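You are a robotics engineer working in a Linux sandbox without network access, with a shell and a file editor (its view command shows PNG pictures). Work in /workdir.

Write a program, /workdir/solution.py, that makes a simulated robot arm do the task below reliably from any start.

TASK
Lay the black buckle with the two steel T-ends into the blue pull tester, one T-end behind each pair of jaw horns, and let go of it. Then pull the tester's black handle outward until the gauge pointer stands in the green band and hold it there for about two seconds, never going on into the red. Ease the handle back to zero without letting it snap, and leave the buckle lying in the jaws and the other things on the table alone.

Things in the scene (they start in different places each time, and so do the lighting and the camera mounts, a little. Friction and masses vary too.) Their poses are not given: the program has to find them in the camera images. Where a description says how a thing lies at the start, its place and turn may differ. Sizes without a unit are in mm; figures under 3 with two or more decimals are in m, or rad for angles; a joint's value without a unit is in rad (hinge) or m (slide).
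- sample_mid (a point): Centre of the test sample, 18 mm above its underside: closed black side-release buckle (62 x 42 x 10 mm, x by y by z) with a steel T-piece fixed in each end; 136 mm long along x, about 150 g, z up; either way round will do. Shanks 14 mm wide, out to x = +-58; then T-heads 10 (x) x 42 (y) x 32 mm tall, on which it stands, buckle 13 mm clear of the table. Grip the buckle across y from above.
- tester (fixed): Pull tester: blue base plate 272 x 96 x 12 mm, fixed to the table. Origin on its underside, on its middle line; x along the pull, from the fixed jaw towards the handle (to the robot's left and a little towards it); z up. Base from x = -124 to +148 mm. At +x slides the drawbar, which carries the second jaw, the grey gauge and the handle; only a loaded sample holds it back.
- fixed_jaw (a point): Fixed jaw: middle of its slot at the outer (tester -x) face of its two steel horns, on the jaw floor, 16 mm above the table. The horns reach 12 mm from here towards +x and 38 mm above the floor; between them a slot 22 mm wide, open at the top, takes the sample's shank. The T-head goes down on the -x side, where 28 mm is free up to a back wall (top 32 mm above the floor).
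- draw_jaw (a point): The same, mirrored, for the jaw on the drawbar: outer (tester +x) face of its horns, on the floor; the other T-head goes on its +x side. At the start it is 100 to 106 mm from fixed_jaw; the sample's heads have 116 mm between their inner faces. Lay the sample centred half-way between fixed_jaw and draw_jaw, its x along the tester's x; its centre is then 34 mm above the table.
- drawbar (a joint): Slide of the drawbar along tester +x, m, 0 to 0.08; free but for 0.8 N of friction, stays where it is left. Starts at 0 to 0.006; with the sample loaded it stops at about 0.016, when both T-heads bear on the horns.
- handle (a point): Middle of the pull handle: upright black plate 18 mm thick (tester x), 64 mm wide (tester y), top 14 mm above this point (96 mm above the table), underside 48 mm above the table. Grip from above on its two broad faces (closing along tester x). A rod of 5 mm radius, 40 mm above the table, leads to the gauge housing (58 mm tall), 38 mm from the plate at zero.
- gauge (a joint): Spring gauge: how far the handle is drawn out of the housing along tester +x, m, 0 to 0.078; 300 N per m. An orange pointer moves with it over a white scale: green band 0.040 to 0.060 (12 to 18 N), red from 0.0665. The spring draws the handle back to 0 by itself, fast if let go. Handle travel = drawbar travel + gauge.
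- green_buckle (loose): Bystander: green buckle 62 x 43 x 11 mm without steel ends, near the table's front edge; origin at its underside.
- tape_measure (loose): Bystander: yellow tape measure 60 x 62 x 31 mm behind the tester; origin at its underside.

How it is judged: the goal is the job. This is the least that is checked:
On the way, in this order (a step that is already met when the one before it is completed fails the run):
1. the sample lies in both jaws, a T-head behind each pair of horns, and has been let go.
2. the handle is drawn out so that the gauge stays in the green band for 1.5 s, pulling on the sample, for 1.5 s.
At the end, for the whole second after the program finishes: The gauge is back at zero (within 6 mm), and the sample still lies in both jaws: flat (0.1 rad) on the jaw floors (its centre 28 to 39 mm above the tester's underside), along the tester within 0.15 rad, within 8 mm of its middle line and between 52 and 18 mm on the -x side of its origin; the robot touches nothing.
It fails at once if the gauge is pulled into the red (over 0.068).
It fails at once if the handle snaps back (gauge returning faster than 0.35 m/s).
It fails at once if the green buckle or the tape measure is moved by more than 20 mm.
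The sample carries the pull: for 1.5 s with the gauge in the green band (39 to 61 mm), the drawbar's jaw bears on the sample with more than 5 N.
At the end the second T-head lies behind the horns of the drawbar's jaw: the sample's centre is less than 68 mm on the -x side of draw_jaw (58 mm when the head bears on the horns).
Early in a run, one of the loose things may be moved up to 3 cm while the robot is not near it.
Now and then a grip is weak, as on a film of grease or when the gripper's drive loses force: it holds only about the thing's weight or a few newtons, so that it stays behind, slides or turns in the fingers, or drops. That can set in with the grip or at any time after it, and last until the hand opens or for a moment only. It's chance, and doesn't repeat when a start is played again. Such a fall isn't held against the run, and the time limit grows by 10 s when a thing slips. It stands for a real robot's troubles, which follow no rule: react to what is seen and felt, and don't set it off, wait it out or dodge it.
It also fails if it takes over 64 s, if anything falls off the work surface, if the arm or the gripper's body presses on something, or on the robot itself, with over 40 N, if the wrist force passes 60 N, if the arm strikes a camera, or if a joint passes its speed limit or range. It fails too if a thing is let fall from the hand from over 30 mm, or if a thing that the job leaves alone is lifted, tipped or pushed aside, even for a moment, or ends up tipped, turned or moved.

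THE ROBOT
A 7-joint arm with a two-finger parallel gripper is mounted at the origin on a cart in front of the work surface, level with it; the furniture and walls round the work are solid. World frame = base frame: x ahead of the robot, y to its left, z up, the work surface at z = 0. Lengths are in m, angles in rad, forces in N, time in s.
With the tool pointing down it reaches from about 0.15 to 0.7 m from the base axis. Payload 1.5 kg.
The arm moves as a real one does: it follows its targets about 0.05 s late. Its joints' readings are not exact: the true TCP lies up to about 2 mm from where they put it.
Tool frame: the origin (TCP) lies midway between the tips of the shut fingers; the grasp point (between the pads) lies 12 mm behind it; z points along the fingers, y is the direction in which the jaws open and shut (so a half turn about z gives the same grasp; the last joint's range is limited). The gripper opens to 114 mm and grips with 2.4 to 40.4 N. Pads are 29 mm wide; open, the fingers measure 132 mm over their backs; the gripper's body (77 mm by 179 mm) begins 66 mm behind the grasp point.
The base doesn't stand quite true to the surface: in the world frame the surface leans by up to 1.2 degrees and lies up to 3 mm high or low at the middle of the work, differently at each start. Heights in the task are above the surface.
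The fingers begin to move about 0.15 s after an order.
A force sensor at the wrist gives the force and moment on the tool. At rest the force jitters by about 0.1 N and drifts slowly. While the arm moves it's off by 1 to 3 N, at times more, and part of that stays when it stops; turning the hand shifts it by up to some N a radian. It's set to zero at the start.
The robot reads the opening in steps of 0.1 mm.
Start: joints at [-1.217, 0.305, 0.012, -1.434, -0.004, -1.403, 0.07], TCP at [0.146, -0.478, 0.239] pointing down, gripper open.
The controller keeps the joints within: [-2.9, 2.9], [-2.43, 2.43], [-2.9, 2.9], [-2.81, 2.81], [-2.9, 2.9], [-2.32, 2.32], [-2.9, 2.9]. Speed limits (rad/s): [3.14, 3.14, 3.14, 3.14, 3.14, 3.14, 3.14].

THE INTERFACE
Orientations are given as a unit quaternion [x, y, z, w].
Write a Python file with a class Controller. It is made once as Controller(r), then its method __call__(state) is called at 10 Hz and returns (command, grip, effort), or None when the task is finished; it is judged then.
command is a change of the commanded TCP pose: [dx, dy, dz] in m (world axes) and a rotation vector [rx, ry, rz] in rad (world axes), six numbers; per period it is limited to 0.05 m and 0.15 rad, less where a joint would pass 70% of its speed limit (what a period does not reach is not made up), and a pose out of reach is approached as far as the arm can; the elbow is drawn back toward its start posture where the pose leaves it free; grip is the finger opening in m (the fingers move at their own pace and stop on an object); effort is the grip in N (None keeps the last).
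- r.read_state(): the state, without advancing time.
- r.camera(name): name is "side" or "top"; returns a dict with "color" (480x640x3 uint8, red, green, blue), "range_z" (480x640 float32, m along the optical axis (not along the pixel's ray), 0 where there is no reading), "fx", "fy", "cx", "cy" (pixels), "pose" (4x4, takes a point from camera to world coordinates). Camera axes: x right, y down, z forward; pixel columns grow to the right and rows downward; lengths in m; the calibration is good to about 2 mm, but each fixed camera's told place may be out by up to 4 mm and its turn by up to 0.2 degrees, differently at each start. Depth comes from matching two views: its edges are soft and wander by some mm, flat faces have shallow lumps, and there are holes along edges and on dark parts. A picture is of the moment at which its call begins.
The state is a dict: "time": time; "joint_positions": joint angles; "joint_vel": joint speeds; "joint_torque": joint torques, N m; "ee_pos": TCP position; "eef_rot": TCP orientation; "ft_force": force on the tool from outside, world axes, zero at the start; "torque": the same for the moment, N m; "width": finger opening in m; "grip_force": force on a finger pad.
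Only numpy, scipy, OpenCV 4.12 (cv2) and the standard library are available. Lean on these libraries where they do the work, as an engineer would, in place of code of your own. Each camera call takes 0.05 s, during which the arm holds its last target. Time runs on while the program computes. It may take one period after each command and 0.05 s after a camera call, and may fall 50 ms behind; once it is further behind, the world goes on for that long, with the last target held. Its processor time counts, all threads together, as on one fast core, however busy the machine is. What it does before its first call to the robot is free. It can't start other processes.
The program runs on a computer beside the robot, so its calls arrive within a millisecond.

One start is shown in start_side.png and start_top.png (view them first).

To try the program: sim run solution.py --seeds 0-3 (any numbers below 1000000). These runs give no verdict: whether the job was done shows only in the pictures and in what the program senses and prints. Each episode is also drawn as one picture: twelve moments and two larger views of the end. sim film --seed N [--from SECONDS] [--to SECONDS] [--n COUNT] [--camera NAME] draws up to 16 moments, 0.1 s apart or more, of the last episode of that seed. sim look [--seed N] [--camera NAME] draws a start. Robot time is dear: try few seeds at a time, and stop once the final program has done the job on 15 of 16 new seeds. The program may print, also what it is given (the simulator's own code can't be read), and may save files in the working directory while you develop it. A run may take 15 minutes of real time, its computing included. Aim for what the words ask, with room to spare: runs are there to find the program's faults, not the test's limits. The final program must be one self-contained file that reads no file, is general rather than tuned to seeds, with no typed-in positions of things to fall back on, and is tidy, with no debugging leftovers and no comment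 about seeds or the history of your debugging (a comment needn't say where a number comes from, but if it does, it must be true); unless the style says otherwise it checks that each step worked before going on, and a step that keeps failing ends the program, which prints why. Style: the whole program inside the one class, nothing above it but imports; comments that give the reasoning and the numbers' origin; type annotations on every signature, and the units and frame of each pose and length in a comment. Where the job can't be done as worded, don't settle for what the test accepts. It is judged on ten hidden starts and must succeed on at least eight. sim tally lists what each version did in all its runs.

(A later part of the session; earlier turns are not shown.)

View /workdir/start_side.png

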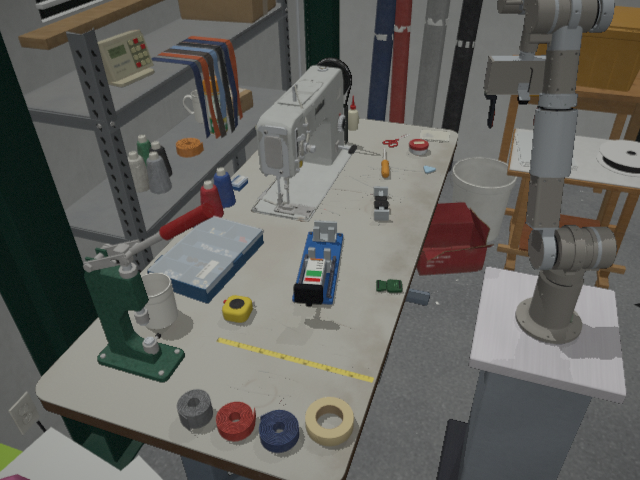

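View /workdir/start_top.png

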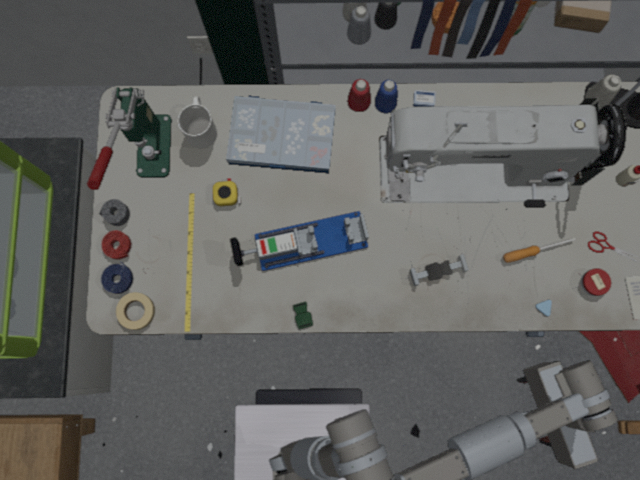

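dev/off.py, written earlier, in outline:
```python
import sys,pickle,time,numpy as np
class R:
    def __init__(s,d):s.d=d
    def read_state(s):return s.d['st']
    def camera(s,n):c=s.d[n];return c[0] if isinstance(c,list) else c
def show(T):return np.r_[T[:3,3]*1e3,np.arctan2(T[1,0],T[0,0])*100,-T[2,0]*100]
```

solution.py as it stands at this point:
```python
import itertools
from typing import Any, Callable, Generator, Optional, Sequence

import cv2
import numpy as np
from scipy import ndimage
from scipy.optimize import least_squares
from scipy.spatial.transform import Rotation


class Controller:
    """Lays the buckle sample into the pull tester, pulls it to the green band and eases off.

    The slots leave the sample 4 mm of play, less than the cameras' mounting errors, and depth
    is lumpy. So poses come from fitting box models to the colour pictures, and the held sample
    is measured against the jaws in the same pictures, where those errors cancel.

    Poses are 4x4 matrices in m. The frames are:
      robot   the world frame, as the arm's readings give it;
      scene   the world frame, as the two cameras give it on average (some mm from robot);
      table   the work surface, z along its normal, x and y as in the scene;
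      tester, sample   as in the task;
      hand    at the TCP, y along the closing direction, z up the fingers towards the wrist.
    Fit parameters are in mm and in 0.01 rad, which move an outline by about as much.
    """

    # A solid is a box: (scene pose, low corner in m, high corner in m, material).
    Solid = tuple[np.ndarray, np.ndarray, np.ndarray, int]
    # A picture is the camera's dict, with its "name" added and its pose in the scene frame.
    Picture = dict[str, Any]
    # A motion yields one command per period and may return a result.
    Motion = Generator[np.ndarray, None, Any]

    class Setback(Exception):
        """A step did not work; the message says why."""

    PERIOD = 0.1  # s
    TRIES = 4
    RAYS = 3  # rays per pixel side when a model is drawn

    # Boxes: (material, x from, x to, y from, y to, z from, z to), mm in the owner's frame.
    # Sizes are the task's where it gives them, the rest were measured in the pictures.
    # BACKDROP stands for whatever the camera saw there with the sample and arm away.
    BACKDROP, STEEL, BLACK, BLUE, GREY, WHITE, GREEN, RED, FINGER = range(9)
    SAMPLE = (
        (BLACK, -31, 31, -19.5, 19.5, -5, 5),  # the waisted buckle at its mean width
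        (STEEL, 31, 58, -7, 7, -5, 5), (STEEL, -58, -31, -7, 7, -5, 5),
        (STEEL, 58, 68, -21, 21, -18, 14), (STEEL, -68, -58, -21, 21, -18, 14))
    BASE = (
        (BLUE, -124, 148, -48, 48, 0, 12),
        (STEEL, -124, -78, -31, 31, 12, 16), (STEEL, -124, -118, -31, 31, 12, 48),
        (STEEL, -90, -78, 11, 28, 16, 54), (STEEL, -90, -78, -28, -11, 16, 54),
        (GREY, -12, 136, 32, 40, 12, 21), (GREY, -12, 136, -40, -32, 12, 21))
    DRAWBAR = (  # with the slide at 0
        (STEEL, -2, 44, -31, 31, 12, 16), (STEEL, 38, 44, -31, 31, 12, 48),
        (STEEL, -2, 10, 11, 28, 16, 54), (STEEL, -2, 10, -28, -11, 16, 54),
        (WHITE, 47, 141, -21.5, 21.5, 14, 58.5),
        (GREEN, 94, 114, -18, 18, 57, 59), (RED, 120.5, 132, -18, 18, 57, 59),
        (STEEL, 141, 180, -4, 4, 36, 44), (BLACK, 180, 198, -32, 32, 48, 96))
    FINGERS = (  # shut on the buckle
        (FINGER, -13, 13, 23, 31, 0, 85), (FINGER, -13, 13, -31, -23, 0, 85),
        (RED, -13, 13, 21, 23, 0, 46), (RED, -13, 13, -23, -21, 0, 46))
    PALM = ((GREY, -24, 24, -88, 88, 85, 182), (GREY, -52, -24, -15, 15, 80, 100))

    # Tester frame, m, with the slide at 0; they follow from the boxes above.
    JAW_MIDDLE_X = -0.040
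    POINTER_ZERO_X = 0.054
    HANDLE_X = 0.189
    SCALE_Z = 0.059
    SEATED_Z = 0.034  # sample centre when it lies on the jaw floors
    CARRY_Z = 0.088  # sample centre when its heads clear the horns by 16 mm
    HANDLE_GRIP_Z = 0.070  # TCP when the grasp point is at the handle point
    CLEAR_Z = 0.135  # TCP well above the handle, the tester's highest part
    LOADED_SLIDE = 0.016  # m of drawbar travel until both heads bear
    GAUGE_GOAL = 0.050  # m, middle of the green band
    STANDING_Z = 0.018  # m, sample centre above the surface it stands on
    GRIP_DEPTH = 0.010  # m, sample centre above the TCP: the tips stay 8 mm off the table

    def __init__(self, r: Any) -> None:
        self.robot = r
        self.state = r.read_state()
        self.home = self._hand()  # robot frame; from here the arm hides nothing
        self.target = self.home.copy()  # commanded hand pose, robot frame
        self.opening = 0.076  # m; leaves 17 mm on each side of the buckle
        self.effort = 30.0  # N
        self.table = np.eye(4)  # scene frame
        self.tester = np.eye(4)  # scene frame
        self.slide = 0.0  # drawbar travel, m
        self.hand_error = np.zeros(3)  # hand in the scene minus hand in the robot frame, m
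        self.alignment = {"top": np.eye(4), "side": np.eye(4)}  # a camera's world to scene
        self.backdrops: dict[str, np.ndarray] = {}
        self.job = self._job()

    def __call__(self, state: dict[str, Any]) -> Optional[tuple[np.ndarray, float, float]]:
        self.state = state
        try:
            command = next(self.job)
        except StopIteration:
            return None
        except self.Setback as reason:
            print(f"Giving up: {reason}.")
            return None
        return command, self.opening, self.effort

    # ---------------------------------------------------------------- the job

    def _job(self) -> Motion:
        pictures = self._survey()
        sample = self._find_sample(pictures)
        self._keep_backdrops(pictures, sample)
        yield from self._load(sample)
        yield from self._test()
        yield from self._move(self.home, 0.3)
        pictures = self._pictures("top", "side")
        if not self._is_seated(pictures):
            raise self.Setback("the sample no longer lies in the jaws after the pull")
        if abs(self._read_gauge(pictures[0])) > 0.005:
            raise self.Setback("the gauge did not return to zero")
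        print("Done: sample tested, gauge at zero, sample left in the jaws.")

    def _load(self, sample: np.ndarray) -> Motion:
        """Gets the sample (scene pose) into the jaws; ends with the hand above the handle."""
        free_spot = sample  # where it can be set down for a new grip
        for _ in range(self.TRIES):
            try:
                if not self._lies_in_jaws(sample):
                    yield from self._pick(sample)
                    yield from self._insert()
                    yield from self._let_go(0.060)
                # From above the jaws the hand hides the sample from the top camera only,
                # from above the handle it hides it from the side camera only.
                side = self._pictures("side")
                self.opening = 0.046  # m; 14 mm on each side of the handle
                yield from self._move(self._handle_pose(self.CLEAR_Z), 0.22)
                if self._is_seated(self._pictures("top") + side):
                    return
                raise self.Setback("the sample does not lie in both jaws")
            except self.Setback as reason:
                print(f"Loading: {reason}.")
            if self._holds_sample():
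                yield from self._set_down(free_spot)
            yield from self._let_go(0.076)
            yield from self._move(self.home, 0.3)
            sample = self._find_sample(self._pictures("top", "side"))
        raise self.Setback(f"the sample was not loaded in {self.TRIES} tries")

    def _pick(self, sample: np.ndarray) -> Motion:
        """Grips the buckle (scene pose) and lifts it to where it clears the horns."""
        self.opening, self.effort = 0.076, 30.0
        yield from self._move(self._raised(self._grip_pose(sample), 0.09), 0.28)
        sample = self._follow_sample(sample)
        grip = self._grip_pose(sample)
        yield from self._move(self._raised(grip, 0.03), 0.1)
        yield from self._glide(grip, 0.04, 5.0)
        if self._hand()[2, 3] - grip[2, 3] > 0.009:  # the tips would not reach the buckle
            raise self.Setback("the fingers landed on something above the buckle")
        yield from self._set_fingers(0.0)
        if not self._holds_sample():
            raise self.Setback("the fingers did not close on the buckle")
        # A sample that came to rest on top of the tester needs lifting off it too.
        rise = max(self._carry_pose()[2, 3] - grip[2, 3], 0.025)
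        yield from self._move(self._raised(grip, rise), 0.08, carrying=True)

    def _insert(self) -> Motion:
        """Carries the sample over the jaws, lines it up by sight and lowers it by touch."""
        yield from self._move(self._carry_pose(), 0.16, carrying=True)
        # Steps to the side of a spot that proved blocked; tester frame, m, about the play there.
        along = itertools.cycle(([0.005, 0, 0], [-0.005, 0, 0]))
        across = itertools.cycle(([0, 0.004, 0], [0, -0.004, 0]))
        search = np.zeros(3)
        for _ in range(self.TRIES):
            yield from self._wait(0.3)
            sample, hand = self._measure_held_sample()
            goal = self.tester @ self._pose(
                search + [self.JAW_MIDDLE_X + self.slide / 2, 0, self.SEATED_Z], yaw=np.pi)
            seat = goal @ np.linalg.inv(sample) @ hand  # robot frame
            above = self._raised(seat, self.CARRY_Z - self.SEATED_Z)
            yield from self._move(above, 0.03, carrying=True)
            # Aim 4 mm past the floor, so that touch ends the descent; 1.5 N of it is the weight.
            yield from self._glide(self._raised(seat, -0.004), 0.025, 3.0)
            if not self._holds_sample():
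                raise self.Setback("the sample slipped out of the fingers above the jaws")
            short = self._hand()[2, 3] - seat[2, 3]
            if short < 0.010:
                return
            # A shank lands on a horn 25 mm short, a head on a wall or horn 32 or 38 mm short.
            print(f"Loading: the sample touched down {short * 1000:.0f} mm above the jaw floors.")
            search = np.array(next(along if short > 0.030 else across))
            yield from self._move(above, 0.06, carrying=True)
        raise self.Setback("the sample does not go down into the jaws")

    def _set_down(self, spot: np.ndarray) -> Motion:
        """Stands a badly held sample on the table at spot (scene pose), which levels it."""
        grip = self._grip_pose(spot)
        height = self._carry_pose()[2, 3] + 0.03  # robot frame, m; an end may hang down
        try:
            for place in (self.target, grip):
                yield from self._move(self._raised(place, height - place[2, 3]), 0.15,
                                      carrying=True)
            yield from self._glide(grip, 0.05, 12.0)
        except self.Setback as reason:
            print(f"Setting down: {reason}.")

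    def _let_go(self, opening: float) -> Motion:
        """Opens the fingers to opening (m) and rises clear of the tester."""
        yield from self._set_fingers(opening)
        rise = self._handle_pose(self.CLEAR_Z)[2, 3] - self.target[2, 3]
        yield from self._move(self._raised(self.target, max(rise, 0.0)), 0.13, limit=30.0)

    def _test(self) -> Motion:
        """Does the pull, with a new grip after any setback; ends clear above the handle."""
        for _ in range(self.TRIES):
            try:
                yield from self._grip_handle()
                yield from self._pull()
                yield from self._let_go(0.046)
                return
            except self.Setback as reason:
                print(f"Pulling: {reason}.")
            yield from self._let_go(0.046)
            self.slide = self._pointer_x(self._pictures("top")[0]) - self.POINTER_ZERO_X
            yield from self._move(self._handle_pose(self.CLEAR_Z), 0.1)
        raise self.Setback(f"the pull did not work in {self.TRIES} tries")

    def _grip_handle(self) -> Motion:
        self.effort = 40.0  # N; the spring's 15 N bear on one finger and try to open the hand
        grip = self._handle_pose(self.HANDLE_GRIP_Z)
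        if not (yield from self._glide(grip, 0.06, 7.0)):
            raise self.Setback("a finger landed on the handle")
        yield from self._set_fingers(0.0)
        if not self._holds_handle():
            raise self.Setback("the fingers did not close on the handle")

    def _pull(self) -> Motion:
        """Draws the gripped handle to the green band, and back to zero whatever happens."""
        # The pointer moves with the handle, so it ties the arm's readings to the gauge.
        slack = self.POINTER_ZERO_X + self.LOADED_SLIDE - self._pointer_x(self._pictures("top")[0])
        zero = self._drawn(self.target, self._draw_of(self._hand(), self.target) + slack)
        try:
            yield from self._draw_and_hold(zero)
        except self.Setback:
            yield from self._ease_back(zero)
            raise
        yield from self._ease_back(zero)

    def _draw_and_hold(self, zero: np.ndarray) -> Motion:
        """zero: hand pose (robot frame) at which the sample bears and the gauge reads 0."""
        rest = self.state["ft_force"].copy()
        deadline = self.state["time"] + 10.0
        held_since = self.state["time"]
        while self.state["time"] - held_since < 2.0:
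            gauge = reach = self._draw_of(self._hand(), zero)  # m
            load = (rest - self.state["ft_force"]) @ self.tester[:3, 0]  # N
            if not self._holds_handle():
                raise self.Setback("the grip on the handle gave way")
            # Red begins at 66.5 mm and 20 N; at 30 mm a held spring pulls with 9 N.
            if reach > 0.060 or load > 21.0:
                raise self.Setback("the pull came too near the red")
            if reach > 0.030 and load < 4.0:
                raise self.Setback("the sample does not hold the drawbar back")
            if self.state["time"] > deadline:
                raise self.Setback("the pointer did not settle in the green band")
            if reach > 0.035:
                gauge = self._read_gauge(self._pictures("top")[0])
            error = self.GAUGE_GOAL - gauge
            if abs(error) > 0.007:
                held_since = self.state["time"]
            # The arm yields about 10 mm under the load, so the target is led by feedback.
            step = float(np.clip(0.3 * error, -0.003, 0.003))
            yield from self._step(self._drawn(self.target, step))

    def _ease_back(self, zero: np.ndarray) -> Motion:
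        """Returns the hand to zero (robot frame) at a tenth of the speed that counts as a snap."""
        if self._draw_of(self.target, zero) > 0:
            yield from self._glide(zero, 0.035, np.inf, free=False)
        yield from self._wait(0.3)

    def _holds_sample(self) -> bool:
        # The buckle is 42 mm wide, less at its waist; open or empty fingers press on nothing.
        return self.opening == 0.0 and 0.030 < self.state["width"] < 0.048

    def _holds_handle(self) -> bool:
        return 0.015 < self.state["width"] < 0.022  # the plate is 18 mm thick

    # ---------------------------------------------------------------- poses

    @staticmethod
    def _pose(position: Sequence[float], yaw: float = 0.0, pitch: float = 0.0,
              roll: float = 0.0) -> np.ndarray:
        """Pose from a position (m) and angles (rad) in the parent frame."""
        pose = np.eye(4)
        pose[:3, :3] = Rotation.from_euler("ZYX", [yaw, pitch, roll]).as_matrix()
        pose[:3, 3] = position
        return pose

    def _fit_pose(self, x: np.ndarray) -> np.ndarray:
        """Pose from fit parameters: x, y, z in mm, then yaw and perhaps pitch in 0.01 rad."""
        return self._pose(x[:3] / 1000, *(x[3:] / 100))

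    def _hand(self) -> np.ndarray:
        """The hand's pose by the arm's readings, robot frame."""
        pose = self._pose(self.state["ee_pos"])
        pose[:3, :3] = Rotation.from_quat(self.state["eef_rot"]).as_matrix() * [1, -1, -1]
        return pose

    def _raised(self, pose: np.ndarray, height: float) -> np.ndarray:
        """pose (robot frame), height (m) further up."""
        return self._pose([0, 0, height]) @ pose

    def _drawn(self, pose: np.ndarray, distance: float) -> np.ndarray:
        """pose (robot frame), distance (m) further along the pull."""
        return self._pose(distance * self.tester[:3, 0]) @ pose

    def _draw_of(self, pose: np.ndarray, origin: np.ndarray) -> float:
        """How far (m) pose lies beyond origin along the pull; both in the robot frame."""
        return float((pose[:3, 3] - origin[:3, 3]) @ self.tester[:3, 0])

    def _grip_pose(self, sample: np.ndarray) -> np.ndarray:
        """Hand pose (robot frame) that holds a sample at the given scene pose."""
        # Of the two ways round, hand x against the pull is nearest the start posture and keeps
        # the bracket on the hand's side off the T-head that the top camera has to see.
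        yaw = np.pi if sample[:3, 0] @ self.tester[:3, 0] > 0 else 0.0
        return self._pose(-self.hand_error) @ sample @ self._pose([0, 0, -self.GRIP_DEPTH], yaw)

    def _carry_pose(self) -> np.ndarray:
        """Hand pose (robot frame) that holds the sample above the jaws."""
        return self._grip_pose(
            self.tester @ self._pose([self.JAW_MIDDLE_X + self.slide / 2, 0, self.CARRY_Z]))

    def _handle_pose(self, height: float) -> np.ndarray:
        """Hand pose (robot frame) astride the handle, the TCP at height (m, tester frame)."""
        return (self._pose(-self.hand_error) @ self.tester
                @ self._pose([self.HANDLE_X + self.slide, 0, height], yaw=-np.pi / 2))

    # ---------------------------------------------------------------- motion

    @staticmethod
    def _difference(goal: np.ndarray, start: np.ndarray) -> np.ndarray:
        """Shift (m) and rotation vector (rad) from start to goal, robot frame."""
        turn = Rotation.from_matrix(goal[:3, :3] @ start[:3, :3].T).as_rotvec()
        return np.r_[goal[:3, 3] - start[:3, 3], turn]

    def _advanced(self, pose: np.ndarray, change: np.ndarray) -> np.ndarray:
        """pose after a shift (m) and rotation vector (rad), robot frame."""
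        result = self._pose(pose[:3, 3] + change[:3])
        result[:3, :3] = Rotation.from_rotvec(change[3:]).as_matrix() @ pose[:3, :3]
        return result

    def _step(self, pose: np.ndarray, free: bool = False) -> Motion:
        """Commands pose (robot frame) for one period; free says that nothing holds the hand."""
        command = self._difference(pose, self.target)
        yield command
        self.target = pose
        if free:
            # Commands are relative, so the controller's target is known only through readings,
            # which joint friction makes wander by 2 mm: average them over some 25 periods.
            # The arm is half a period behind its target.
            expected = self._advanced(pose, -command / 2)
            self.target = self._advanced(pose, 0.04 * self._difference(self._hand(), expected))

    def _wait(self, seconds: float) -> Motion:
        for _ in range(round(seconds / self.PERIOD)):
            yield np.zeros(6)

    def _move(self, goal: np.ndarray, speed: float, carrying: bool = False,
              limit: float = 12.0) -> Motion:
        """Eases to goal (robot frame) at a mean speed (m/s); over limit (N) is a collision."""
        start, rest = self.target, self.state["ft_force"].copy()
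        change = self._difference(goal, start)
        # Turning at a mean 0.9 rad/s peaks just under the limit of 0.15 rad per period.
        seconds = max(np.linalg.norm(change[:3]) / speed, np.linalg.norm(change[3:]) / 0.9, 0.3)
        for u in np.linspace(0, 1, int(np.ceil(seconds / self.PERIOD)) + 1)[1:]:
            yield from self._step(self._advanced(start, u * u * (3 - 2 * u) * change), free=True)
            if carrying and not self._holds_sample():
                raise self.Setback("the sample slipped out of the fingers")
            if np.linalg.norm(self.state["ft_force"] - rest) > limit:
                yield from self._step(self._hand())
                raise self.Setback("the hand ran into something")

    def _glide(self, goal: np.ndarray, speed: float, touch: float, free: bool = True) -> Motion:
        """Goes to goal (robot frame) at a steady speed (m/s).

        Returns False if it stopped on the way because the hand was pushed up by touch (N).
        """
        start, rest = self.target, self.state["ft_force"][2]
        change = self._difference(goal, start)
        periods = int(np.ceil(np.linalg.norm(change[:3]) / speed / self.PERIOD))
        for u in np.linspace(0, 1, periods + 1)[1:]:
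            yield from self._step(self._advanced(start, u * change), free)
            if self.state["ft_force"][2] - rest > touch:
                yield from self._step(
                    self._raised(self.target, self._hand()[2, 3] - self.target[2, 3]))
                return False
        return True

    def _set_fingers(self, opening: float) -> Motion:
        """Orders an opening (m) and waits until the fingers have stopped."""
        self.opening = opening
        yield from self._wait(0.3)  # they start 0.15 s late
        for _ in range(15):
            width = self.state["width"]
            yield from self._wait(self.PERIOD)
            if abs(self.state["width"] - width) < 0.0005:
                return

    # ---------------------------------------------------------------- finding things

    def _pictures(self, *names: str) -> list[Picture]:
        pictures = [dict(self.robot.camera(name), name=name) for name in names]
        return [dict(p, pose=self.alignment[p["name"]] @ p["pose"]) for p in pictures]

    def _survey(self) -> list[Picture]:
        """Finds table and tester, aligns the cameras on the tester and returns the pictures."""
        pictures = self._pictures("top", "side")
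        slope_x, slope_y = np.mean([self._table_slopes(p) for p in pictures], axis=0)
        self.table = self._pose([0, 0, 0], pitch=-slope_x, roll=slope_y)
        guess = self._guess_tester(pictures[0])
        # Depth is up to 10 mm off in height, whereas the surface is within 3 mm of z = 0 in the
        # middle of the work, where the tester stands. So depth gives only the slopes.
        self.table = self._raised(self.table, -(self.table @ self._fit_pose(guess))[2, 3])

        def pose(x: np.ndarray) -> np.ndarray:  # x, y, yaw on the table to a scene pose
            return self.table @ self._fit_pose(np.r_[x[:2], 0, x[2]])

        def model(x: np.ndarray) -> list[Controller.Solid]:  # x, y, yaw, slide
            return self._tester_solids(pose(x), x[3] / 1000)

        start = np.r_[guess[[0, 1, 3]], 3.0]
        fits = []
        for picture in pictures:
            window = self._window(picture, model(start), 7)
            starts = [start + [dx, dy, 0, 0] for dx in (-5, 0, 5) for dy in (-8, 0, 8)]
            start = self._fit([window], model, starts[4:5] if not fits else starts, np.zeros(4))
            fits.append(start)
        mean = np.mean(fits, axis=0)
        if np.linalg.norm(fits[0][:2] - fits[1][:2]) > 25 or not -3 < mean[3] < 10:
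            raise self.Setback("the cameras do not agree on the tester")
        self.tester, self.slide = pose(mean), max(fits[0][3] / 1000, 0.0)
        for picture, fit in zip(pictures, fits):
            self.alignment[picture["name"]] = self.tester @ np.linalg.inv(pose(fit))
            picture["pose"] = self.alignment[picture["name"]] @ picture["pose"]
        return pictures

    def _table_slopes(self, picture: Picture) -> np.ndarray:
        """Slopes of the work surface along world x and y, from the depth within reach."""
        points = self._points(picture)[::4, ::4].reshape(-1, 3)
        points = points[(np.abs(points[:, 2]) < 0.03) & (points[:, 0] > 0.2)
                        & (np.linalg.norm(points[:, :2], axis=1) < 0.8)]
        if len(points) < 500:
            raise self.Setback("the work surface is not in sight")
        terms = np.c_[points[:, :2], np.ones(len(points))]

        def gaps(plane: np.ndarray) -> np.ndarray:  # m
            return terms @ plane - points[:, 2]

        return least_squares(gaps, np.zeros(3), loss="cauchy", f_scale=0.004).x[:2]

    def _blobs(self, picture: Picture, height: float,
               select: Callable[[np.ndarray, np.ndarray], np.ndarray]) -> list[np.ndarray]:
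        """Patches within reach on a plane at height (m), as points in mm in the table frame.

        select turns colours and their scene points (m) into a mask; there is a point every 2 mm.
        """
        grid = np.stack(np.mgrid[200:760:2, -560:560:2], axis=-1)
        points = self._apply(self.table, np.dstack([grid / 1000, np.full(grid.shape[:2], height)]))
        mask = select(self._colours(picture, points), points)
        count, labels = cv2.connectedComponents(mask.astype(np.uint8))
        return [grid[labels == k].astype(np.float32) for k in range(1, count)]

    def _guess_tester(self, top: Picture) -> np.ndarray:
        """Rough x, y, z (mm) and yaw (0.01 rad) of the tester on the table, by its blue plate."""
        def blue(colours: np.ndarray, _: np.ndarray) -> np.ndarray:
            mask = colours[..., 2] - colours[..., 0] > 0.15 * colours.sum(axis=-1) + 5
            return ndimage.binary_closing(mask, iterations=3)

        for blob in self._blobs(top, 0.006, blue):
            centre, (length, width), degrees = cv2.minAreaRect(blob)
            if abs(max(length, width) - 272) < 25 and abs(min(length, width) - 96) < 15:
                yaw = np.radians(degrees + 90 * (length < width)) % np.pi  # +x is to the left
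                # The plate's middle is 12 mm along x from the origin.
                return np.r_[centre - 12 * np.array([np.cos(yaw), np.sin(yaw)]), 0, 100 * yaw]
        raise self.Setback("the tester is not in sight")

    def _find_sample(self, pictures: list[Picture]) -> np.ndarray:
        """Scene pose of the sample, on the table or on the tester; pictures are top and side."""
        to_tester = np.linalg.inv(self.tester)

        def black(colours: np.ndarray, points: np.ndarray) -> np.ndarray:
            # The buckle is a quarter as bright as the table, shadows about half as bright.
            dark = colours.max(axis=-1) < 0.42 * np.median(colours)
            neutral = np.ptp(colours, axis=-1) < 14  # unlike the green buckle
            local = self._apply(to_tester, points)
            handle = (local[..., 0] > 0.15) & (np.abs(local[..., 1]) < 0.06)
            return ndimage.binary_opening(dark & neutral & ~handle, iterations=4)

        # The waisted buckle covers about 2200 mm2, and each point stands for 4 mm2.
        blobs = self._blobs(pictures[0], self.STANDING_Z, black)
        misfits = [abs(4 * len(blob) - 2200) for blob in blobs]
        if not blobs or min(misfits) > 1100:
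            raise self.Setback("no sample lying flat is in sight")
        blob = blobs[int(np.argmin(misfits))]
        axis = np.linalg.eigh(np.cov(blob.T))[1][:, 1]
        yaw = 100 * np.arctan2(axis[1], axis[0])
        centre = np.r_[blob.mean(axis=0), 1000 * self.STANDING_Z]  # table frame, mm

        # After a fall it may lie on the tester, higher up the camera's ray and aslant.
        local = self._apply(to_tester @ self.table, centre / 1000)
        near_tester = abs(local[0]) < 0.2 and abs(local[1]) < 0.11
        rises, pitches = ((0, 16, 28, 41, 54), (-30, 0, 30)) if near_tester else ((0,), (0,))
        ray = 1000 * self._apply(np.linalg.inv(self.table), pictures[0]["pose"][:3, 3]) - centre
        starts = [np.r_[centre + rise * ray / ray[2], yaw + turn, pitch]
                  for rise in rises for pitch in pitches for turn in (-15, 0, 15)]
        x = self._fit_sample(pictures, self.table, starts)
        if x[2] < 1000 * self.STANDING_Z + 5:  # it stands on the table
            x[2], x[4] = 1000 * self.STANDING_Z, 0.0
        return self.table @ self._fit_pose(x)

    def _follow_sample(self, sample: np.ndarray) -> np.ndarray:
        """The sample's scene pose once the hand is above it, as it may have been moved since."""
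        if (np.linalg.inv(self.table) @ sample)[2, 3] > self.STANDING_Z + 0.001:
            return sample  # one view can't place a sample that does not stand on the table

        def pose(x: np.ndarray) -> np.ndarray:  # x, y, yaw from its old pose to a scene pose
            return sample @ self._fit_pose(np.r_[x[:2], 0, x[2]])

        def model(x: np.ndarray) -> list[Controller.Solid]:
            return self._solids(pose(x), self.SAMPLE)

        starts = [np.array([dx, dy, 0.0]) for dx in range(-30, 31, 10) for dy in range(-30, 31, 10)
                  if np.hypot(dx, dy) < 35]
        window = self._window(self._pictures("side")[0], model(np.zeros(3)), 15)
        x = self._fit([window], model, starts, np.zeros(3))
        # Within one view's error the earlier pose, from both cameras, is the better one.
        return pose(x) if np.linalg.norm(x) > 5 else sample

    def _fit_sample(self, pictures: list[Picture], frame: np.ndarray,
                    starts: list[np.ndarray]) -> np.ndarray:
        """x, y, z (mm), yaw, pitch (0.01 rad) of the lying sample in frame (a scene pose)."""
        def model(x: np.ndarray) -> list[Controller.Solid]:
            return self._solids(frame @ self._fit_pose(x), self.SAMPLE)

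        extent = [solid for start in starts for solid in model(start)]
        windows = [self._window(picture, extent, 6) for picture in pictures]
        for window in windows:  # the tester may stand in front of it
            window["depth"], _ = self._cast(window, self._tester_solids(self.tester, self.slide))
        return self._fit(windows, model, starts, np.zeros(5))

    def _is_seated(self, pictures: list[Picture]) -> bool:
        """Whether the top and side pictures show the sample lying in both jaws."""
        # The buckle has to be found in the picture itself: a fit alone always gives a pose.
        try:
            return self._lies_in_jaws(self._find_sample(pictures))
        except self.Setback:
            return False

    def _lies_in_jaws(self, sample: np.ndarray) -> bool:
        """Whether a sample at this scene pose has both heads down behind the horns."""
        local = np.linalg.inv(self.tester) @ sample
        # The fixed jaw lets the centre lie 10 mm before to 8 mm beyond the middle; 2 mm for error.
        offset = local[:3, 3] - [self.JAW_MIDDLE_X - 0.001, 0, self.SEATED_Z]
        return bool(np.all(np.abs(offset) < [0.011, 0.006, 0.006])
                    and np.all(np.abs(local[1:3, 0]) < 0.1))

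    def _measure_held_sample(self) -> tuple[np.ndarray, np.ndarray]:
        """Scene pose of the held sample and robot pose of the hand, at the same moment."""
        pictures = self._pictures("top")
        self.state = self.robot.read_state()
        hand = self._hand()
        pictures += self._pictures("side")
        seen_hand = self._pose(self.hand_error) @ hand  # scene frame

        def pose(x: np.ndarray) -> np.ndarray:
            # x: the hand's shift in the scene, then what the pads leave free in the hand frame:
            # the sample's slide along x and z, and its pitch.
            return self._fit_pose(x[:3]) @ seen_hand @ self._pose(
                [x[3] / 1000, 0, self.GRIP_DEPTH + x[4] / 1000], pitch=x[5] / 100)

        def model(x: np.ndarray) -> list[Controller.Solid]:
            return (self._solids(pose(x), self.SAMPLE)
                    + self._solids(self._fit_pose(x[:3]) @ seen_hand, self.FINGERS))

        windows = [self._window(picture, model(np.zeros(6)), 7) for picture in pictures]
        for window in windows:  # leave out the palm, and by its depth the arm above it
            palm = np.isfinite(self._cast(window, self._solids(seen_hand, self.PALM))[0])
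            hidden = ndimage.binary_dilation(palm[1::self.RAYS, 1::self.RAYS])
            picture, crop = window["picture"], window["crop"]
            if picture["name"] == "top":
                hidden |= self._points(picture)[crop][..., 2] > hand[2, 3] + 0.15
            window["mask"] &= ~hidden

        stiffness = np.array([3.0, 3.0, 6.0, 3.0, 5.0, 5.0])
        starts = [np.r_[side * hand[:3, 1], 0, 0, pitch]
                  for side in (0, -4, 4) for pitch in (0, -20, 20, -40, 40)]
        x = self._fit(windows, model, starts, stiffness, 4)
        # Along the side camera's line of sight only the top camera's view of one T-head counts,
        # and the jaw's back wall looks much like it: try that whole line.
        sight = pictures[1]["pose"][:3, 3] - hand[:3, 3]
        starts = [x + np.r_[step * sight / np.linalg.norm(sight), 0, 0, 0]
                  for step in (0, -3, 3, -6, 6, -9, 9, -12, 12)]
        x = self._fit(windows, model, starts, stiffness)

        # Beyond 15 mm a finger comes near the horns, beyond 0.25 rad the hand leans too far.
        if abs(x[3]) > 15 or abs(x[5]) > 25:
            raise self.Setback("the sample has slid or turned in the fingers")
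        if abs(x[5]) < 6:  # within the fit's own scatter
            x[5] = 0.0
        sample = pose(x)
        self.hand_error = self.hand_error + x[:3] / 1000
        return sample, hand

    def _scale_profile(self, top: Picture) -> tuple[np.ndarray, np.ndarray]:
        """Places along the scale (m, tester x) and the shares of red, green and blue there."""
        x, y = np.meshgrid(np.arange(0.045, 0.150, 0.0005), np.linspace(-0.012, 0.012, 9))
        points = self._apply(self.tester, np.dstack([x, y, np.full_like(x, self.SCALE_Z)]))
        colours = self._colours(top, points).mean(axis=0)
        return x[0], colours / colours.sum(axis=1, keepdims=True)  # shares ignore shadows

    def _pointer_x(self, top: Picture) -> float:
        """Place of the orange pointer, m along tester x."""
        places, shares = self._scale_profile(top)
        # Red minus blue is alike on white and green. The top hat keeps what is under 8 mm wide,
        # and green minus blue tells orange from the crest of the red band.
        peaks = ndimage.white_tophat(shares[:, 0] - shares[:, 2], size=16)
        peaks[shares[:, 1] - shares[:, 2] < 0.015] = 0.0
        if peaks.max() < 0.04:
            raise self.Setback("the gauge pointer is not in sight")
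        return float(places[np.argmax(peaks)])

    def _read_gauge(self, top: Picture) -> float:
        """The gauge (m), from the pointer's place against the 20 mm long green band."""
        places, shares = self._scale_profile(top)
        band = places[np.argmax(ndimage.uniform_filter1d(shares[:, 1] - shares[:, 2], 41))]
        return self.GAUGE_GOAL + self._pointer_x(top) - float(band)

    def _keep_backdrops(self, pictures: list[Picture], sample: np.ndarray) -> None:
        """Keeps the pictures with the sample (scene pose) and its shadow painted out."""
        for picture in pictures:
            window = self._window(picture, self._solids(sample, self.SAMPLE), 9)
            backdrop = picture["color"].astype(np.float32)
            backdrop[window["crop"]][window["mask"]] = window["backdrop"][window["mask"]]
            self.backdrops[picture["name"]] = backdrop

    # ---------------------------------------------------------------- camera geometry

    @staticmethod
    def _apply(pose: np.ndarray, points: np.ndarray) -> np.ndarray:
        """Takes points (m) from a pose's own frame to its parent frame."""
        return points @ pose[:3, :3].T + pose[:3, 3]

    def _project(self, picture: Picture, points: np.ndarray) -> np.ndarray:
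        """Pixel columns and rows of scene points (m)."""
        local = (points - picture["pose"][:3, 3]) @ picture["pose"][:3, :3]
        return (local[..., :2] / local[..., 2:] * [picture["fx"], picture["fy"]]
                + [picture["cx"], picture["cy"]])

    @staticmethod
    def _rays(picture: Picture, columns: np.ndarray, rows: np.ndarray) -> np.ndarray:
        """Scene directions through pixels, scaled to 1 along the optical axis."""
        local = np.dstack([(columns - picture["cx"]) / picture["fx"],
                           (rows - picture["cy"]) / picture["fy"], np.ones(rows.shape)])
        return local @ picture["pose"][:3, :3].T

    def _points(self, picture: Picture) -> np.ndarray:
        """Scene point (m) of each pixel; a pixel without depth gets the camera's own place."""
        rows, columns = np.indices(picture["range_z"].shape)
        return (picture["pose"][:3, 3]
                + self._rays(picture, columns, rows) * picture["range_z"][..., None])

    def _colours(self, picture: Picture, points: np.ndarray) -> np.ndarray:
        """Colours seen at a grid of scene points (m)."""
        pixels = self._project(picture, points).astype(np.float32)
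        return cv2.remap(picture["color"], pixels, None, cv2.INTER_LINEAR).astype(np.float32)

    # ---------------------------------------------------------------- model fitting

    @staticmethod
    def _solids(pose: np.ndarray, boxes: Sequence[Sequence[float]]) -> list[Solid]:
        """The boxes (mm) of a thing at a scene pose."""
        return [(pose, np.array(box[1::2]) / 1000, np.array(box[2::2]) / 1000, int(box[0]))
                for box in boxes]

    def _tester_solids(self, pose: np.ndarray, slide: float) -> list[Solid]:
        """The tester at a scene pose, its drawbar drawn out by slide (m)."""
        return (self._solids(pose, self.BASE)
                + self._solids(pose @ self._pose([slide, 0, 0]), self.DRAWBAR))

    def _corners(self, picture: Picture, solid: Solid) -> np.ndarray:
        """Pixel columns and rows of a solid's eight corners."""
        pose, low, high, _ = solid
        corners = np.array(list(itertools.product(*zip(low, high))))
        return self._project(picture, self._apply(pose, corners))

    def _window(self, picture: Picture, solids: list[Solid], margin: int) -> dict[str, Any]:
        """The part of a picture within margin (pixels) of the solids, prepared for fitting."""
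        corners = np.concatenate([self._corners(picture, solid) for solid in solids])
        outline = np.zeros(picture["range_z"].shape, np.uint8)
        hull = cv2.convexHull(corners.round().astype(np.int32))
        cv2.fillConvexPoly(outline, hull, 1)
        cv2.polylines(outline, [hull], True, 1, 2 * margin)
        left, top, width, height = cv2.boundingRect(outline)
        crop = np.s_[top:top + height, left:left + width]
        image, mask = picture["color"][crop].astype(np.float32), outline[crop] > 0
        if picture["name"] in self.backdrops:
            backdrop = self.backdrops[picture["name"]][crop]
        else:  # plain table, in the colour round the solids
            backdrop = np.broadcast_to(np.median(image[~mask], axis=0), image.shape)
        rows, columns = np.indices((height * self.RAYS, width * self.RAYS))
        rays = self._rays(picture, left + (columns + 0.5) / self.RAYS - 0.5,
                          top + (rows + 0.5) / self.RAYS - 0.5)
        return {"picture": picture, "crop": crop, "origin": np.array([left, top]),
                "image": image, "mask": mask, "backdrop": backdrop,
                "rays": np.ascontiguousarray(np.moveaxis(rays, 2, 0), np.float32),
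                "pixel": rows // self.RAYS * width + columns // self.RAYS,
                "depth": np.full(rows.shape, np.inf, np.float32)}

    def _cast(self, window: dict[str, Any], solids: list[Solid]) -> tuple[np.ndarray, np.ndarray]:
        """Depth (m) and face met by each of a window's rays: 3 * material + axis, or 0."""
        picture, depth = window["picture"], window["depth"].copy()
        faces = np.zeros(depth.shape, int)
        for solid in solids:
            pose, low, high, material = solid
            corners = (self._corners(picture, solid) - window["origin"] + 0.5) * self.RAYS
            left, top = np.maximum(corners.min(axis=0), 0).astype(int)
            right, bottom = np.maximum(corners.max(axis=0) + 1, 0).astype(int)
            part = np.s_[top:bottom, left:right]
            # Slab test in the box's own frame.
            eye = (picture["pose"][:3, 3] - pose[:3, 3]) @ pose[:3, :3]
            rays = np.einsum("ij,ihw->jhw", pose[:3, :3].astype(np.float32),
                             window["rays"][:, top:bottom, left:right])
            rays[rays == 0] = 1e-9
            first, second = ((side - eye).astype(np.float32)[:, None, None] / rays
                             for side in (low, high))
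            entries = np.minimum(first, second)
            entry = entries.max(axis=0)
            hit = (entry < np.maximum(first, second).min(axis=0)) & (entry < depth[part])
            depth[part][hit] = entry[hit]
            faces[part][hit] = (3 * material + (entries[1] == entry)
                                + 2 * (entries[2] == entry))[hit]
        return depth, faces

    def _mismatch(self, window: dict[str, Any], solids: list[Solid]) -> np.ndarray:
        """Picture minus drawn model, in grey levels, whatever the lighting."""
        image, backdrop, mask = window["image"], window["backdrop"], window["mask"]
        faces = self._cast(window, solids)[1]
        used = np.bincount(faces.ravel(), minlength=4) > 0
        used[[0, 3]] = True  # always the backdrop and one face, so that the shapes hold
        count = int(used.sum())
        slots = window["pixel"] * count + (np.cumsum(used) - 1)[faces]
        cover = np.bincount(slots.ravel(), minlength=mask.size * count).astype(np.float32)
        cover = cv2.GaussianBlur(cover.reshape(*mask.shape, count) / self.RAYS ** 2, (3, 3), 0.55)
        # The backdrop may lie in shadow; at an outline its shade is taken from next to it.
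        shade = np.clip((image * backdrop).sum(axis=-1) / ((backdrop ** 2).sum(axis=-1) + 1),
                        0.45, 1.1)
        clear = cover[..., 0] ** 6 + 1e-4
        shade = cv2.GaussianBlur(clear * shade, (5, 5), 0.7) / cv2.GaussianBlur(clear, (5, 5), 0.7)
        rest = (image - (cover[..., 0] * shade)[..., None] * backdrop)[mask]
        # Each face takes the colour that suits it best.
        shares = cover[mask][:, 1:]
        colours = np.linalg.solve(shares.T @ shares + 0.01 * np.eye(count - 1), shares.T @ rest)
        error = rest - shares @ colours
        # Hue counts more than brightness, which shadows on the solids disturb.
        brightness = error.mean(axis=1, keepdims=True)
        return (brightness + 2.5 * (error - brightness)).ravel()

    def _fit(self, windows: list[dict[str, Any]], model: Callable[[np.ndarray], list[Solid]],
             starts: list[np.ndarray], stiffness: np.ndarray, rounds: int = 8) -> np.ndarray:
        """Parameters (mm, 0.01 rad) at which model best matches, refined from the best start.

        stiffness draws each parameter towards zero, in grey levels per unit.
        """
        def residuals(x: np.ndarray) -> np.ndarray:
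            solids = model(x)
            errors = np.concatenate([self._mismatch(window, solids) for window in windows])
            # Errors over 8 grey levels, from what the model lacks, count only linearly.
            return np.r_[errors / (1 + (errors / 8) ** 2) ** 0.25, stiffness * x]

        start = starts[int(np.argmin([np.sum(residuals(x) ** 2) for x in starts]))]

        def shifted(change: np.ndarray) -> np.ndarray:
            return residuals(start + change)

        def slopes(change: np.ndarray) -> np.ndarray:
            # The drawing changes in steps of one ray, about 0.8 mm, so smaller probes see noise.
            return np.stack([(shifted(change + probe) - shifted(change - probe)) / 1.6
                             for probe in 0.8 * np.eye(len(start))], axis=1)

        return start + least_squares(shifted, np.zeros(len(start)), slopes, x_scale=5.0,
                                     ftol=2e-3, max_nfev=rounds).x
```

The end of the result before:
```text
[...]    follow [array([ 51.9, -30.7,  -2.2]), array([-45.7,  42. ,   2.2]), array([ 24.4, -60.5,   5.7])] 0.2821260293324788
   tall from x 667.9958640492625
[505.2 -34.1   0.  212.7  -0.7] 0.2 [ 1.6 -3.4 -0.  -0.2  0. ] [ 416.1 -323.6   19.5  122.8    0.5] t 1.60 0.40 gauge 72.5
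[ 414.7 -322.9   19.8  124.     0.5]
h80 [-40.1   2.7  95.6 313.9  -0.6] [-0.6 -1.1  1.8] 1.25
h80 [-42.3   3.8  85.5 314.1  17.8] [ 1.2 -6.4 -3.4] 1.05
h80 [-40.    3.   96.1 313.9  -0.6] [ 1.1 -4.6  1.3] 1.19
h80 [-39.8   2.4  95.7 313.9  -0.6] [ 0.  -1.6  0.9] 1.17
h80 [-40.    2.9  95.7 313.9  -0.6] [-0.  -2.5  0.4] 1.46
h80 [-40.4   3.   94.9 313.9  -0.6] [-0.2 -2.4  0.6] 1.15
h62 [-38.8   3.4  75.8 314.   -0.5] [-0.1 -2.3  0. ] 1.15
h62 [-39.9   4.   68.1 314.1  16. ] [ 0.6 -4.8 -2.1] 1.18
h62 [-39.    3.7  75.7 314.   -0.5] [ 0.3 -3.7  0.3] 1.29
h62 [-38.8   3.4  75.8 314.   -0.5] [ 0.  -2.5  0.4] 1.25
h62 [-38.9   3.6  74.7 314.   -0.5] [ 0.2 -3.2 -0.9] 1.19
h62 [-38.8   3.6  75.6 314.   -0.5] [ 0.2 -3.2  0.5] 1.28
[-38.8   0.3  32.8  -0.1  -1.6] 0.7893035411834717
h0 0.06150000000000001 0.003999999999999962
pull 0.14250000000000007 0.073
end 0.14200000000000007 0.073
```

```bash
cd /workdir/dev; cat > m.py <<'E'
from off import *
import cv2
out=[]
for n in (1,3):
    r,c,s,p=start(pickle.load(open(f'cap{n}.pkl','rb')))
    for q in p:
        P=c._points(q).reshape(-1,3);P=P[P[:,2]<.45];H=np.zeros((110,260))
        i=((.85-P[:,0])/.005).astype(int);j=((.5-P[:,1])/.005).astype(int);k=(i>=0)&(i<110)&(j>=0)&(j<260);np.maximum.at(H,(i[k],j[k]),P[k,2])
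        a=cv2.resize(cv2.applyColorMap((H/.3*255).clip(0,255).astype('u1'),cv2.COLORMAP_TURBO),None,fx=4,fy=4,interpolation=0)
        for x in(.5,.6,.7):cv2.line(a,(0,int((.85-x)*800)),(1040,int((.85-x)*800)),(255,255,255))
        for y in(-.4,-.2,0,.2):cv2.line(a,(int((.5-y)*800),0),(int((.5-y)*800),440),(255,255,255))
        out.append(a)
cv2.imwrite('a.png',np.vstack(out[:3]))
log,im=pickle.load(open('ex.pkl','rb'));r,c,s,p=start(im['start']);I=np.linalg.inv(c.tester)
for k in('h80','h62','down'):
    r.d=im[k];c.hand_error=np.zeros(3);S,H=c._measure_held_sample();print(k,show(I@S),show(I@H))
for k,n in(('up','side'),('overh','top'),('overh','side'),('end','top'),('end','side')):
    r.d=im[k];print(k,n,c._fit_sample(c._pictures(n),c.tester,[np.array([-38,y,34,0,0.]) for y in(-2,0,2,4)]))
E
OMP_NUM_THREADS=1 python3 m.py
```

View /workdir/dev/a.png

```text
[597.4  60.8   0.1 198.2   0.8] 1.9 [ 0.8  0.6  0.  -0.1 -0. ] [ 562.9 -373.2   16.2  296.7    2.4] t 1.89 0.44 gauge 0.5
[505.6  87.4   0.1 178.8  -1.6] 5.3 [-0.2  3.9  0.1  0.2  0. ] [ 507.5 -192.    13.3  265.8   -0.4] t 1.78 0.61 gauge -0.5
[505.2 -34.1   0.  212.7  -0.7] 0.2 [ 1.6 -3.4 -0.  -0.2  0. ] [ 416.1 -323.6   19.5  122.8    0.5] t 2.01 0.57 gauge 72.5
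h80 [-40.1   2.7  95.6 313.9  -0.6] [-34.1   1.5  87.9 313.9  -0.6]
h62 [-38.8   3.4  75.8 314.   -0.5] [-33.4   2.   69.1 314.   -0.5]
Traceback (most recent call last):
  File "/workdir/dev/m.py", line 16, in <module>
    r.d=im[k];c.hand_error=np.zeros(3);S,H=c._measure_held_sample();print(k,show(I@S),show(I@H))
                                           ~~~~~~~~~~~~~~~~~~~~~~^^
  File "/workdir/solution.py", line 604, in _measure_held_sample
    raise self.Setback("the sample has slid or turned in the fingers")
solution.Controller.Setback: the sample has slid or turned in the fingers
```

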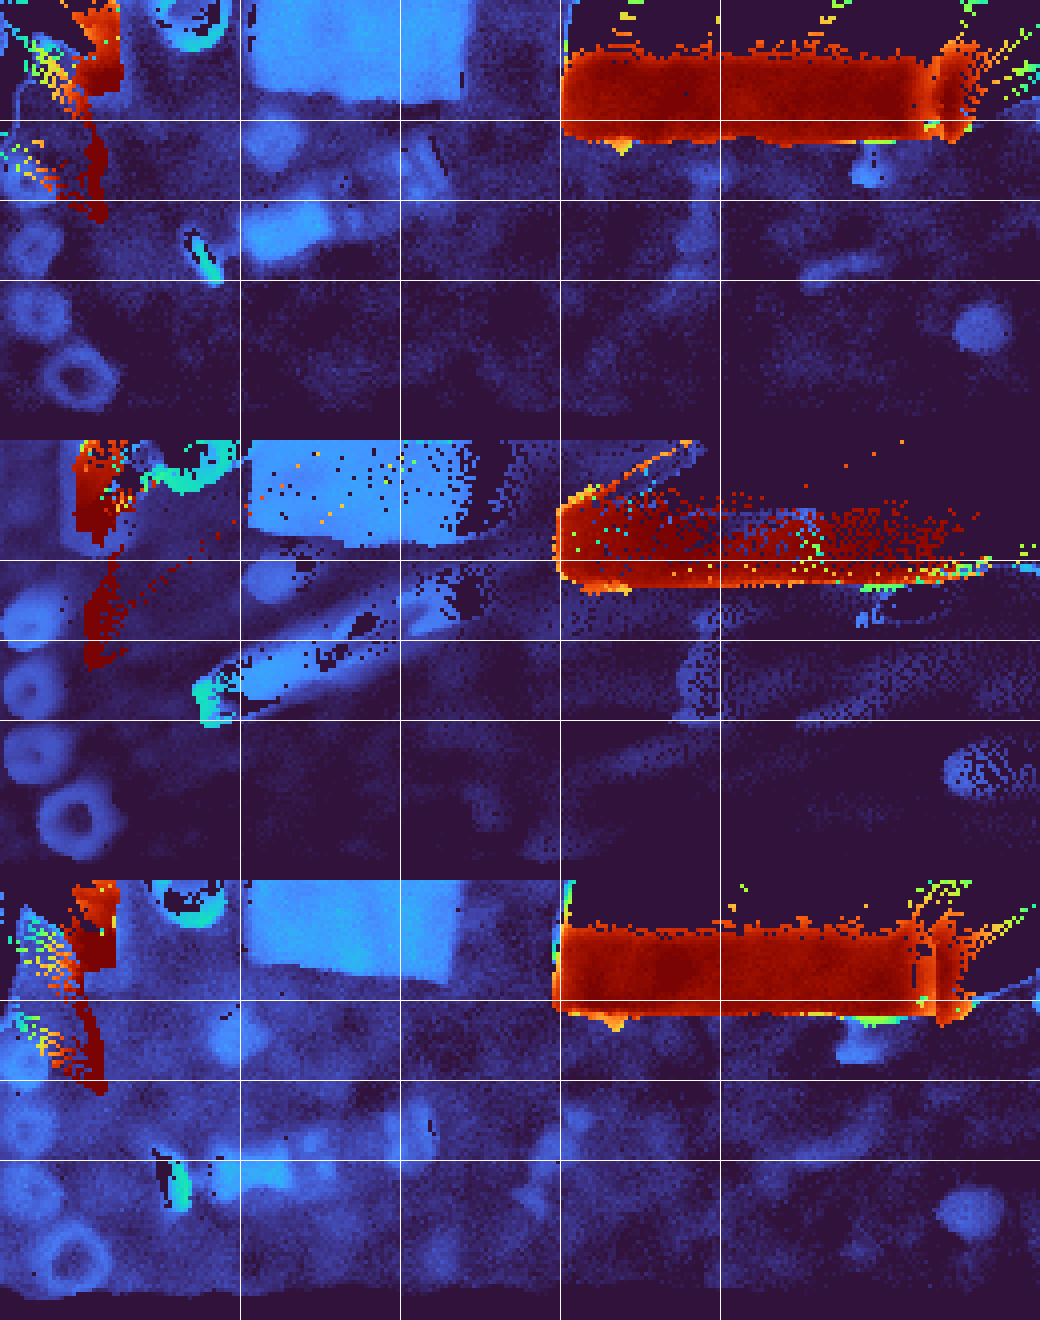

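```bash
cd /workdir; python3 - <<'E'
s=open('solution.py').read()
def rep(a,b):
    global s
    assert s.count(a)==1,a
    s=s.replace(a,b)
rep('''from scipy.spatial.transform''','''from scipy.spatial import KDTree
from scipy.spatial.transform''')
rep('''        self.job = self._job()''','''        self.obstacles = KDTree(np.empty((0, 2)))  # scene x, y (m) of things as tall as the palm
        self.job = self._job()''')
rep('''        for u in np.linspace(0, 1, int(np.ceil(seconds / self.PERIOD)) + 1)[1:]:
            yield from self._step(self._advanced(start, u * u * (3 - 2 * u) * change), free=True)
''','''        times = np.linspace(0, 1, int(np.ceil(seconds / self.PERIOD)) + 1)
        for pose in self._clear_path(start, change, times ** 2 * (3 - 2 * times))[1:]:
            yield from self._step(pose, free=True)
''')
rep('''    def _glide(self''','''    def _clear_path(self, start: np.ndarray, change: np.ndarray,
                    shares: np.ndarray) -> list[np.ndarray]:
        """Poses (robot frame) at shares of change, bowed towards the robot round tall things."""
        line = [self._advanced(start, share * change) for share in shares]
        # The gripper's 77 x 179 mm body lies within 55 mm of this line in the hand frame (m).
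        spine = np.array([[0, y, 0.12] for y in (-0.051, 0.0, 0.051)])
        for bow in (0.0, 0.03, 0.06, 0.09):  # m, half-way
            path = [self._pose([-4 * bow * share * (1 - share), 0, 0]) @ pose
                    for share, pose in zip(shares, line)]
            spines = np.array([self._apply(pose, spine)[:, :2] for pose in path])
            room = self.obstacles.query(spines)[0].min(axis=1)
            # Keep 25 mm to spare, unless the ends themselves have less.
            if room.min() >= min(0.080, room[0] - 0.003, room[-1] - 0.003):
                break
        return path

    def _glide(self''')
rep('''            picture["pose"] = self.alignment[picture["name"]] @ picture["pose"]
''','''            picture["pose"] = self.alignment[picture["name"]] @ picture["pose"]
        # Taller than the handle, lower than the camera, and further ahead than the parked arm.
        points = self._points(pictures[0])[::2, ::2].reshape(-1, 3)
        tall = ((points[:, 2] > self.CLEAR_Z) & (points[:, 2] < 0.5)
                & (points[:, 0] > self.home[0, 3] + 0.2))
        self.obstacles = KDTree(points[tall, :2])
''')
rep('''        error = rest - shares @ colours
''','''        # Black has to stay black, or the model could match bare table just as well.
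        black = np.isin(np.flatnonzero(used)[1:] // 3, (self.BLACK, self.FINGER))
        colours[black] = np.minimum(colours[black], 60.0)
        error = rest - shares @ colours
''')
rep('''        starts = [np.r_[side * hand[:3, 1], 0, 0, pitch]
                  for side in (0, -4, 4) for pitch in (0, -20, 20, -40, 40)]''','''        starts = [np.r_[side * hand[:3, 1] + [0, 0, rise], 0, 0, pitch] for side in (0, -4, 4)
                  for rise in (0, -5, 5, -10, 10) for pitch in (0, -20, 20)]''')
rep('''    def _pointer_x(self, top: Picture) -> float:
        """Place of the orange pointer, m along tester x."""''','''    def _pointer_x(self, top: Picture, limit: float = 0.100) -> float:
        """Place of the orange pointer short of limit, both in m along tester x.

        The limit keeps the red band out; the default suits a gauge near zero.
        """''')
rep('''        # Red minus blue is alike on white and green. The top hat keeps what is under 8 mm wide,
        # and green minus blue tells orange from the crest of the red band.
''','''        # Red minus blue is alike on white and green; the top hat keeps peaks under 8 mm wide.
''')
rep("peaks[shares[:, 1] - shares[:, 2] < 0.015] = 0.0","peaks[places > limit] = 0.0")
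rep("self._pointer_x(top) - float(band)","self._pointer_x(top, band + 0.015) - float(band)")
rep('''starts[4:5] if not fits else starts, np.zeros(4))''','''starts, np.zeros(4))''')
open('solution.py','w').write(s)
E
cd dev; sed -i "s/for k in('h80','h62','down')/for k in('h80','h62')/" m.py; export OMP_NUM_THREADS=1; python3 off.py | grep -v tall; python3 m.py | tail -7
```

```text
[505.2 -34.2   0.  212.7  -0.6] 0.3 [ 1.6 -3.4 -0.  -0.1  0. ] [ 416.2 -323.8   19.5  122.4    0.6] t 1.89 0.49 gauge -0.0
   follow [array([-0.7, -0.4, -0. ]), array([-0.4, -1.5, -0.1]), array([-0.3, -1.1, -0.1])] 0.30499696731567383
[597.4  60.8   0.1 198.2   0.8] 1.9 [ 0.7  0.6  0.  -0.1 -0. ] [ 562.9 -373.4   16.2  297.1    2.4] t 1.70 0.45 gauge 0.5
   follow [array([ 0.1, -3.2,  1.4]), array([-0.5, -1.1,  1.1]), array([-0.4, -1.4,  1.4])] 0.3277655442555745
[595.2 -46.8   0.1 175.8  -1.2] 5.4 [-3.7  4.7  0.1  0.3  0. ] [ 431.3 -224.5   16.   289.5   -0.4] t 1.56 0.48 gauge -0.0
   follow [array([0.5, 1.4, 0.6]), array([0.4, 1.2, 0.4]), array([-0.4,  1.8,  0.3])] 0.38047170639038086
[505.6  87.3   0.1 178.8  -1.6] 5.5 [-0.2  4.   0.1  0.2  0. ] [ 507.5 -192.    13.3  265.9   -0.4] t 1.62 0.51 gauge -0.5
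   follow [array([-0.7,  3.7, -0.6]), array([-0.6,  3. , -0.8]), array([-0.7,  4.6, -0.1])] 0.37471715609232586
[561.5 -39.1   0.  186.4  -1.7] 1.7 [0.9 1.  0.  0.2 0. ] [ 389.5 -235.2   14.6  125.2   -1.7] t 1.62 0.68 gauge -0.0
   follow [array([-0.9,  0.6, -0.2]), array([-0.9,  0.2, -0.2]), array([-0.8,  1.4, -0.7])] 0.2837091286977132
[588.8  36.2  -0.  178.4  -0.2] 5.5 [ 2.4  1.2 -0.   0.3 -0. ] [ 497.4 -328.1   19.2   98.8    0.7] t 1.92 0.59 gauge 0.5
   follow [array([-0.2,  0.2,  0.1]), array([-0. , -0.7,  0. ]), array([-0.2, -0.2,  0.1])] 0.37073500951131183
[505.2 -34.1   0.  212.7  -0.7] 0.3 [ 1.6 -3.3 -0.  -0.1  0. ] [ 416.2 -323.7   19.5  122.6    0.6] t 1.77 0.45 gauge -0.0
[ 415.4 -323.3   19.8  123.9    0.5]
h80 [-39.9   2.7  96.1 313.9  -0.6] [-0.6 -1.2  1.5] 1.66
h80 [-39.8   2.8  97.8 313.9  -0.6] [-0.3 -1.9  0.5] 1.53
h80 [-40.3   4.   94.9 313.9  -0.6] [ 0.9 -6.  -1.8] 1.07
h80 [-40.    2.5  95.7 313.9  -0.6] [-0.3 -1.3  1. ] 1.73
h80 [-40.1   3.   95.7 313.9  -0.6] [ 0.3 -3.3  0.1] 1.39
h80 [-40.1   2.8  95.8 313.9  -0.6] [-0.3 -1.9  1.5] 1.17
h62 [-38.8   3.4  75.7 314.   -0.5] [-0.2 -2.3 -0.1] 1.35
h62 [-38.9   2.9  75.8 314.   -0.5] [-0.9 -0.   1.8] 1.53
h62 [-38.8   4.1  75.8 314.   -0.5] [ 0.8 -5.  -0.4] 0.89
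h62 [-38.9   3.3  75.8 314.   -0.5] [-0.3 -1.7  0.1] 1.15
h62 [-38.6   3.5  76.3 314.   -0.5] [ 0.1 -2.8  0.8] 1.09
h62 [-38.5   3.4  76.2 314.   -0.5] [-0.  -2.4  1.2] 1.26
[-38.8   0.3  33.1  -0.3  -1.6] 0.8360321521759033
h0 0.06150000000000001 0.003999999999999962
h80 [-39.9   2.7  96.1 313.9  -0.6] [-34.2   1.5  87.9 313.9  -0.6]
h62 [-38.8   3.4  75.7 314.   -0.5] [-33.4   2.   69.1 314.   -0.5]
up side [-43.8   2.1  29.2  -0.7  -1.4]
overh top [-39.   -0.1  31.9   0.1  -1.1]
overh side [-37.8   0.4  34.1  -0.3  -0.6]
end top [-32.9  -0.5  27.7  -0.1   2.2]
end side [-41.8   2.7  26.    0.6  -0. ]
Traceback (most recent call last):
  File "/workdir/dev/off.py", line 23, in <module>
    for k in('h0','pull','end'):r.d=im[k];q=c._pictures('top')[0];print(k,c._pointer_x(q),c._read_gauge(q))
                                                                          ~~~~~~~~~~~~^^^
  File "/workdir/solution.py", line 652, in _pointer_x
    raise self.Setback("the gauge pointer is not in sight")
solution.Controller.Setback: the gauge pointer is not in sight
```

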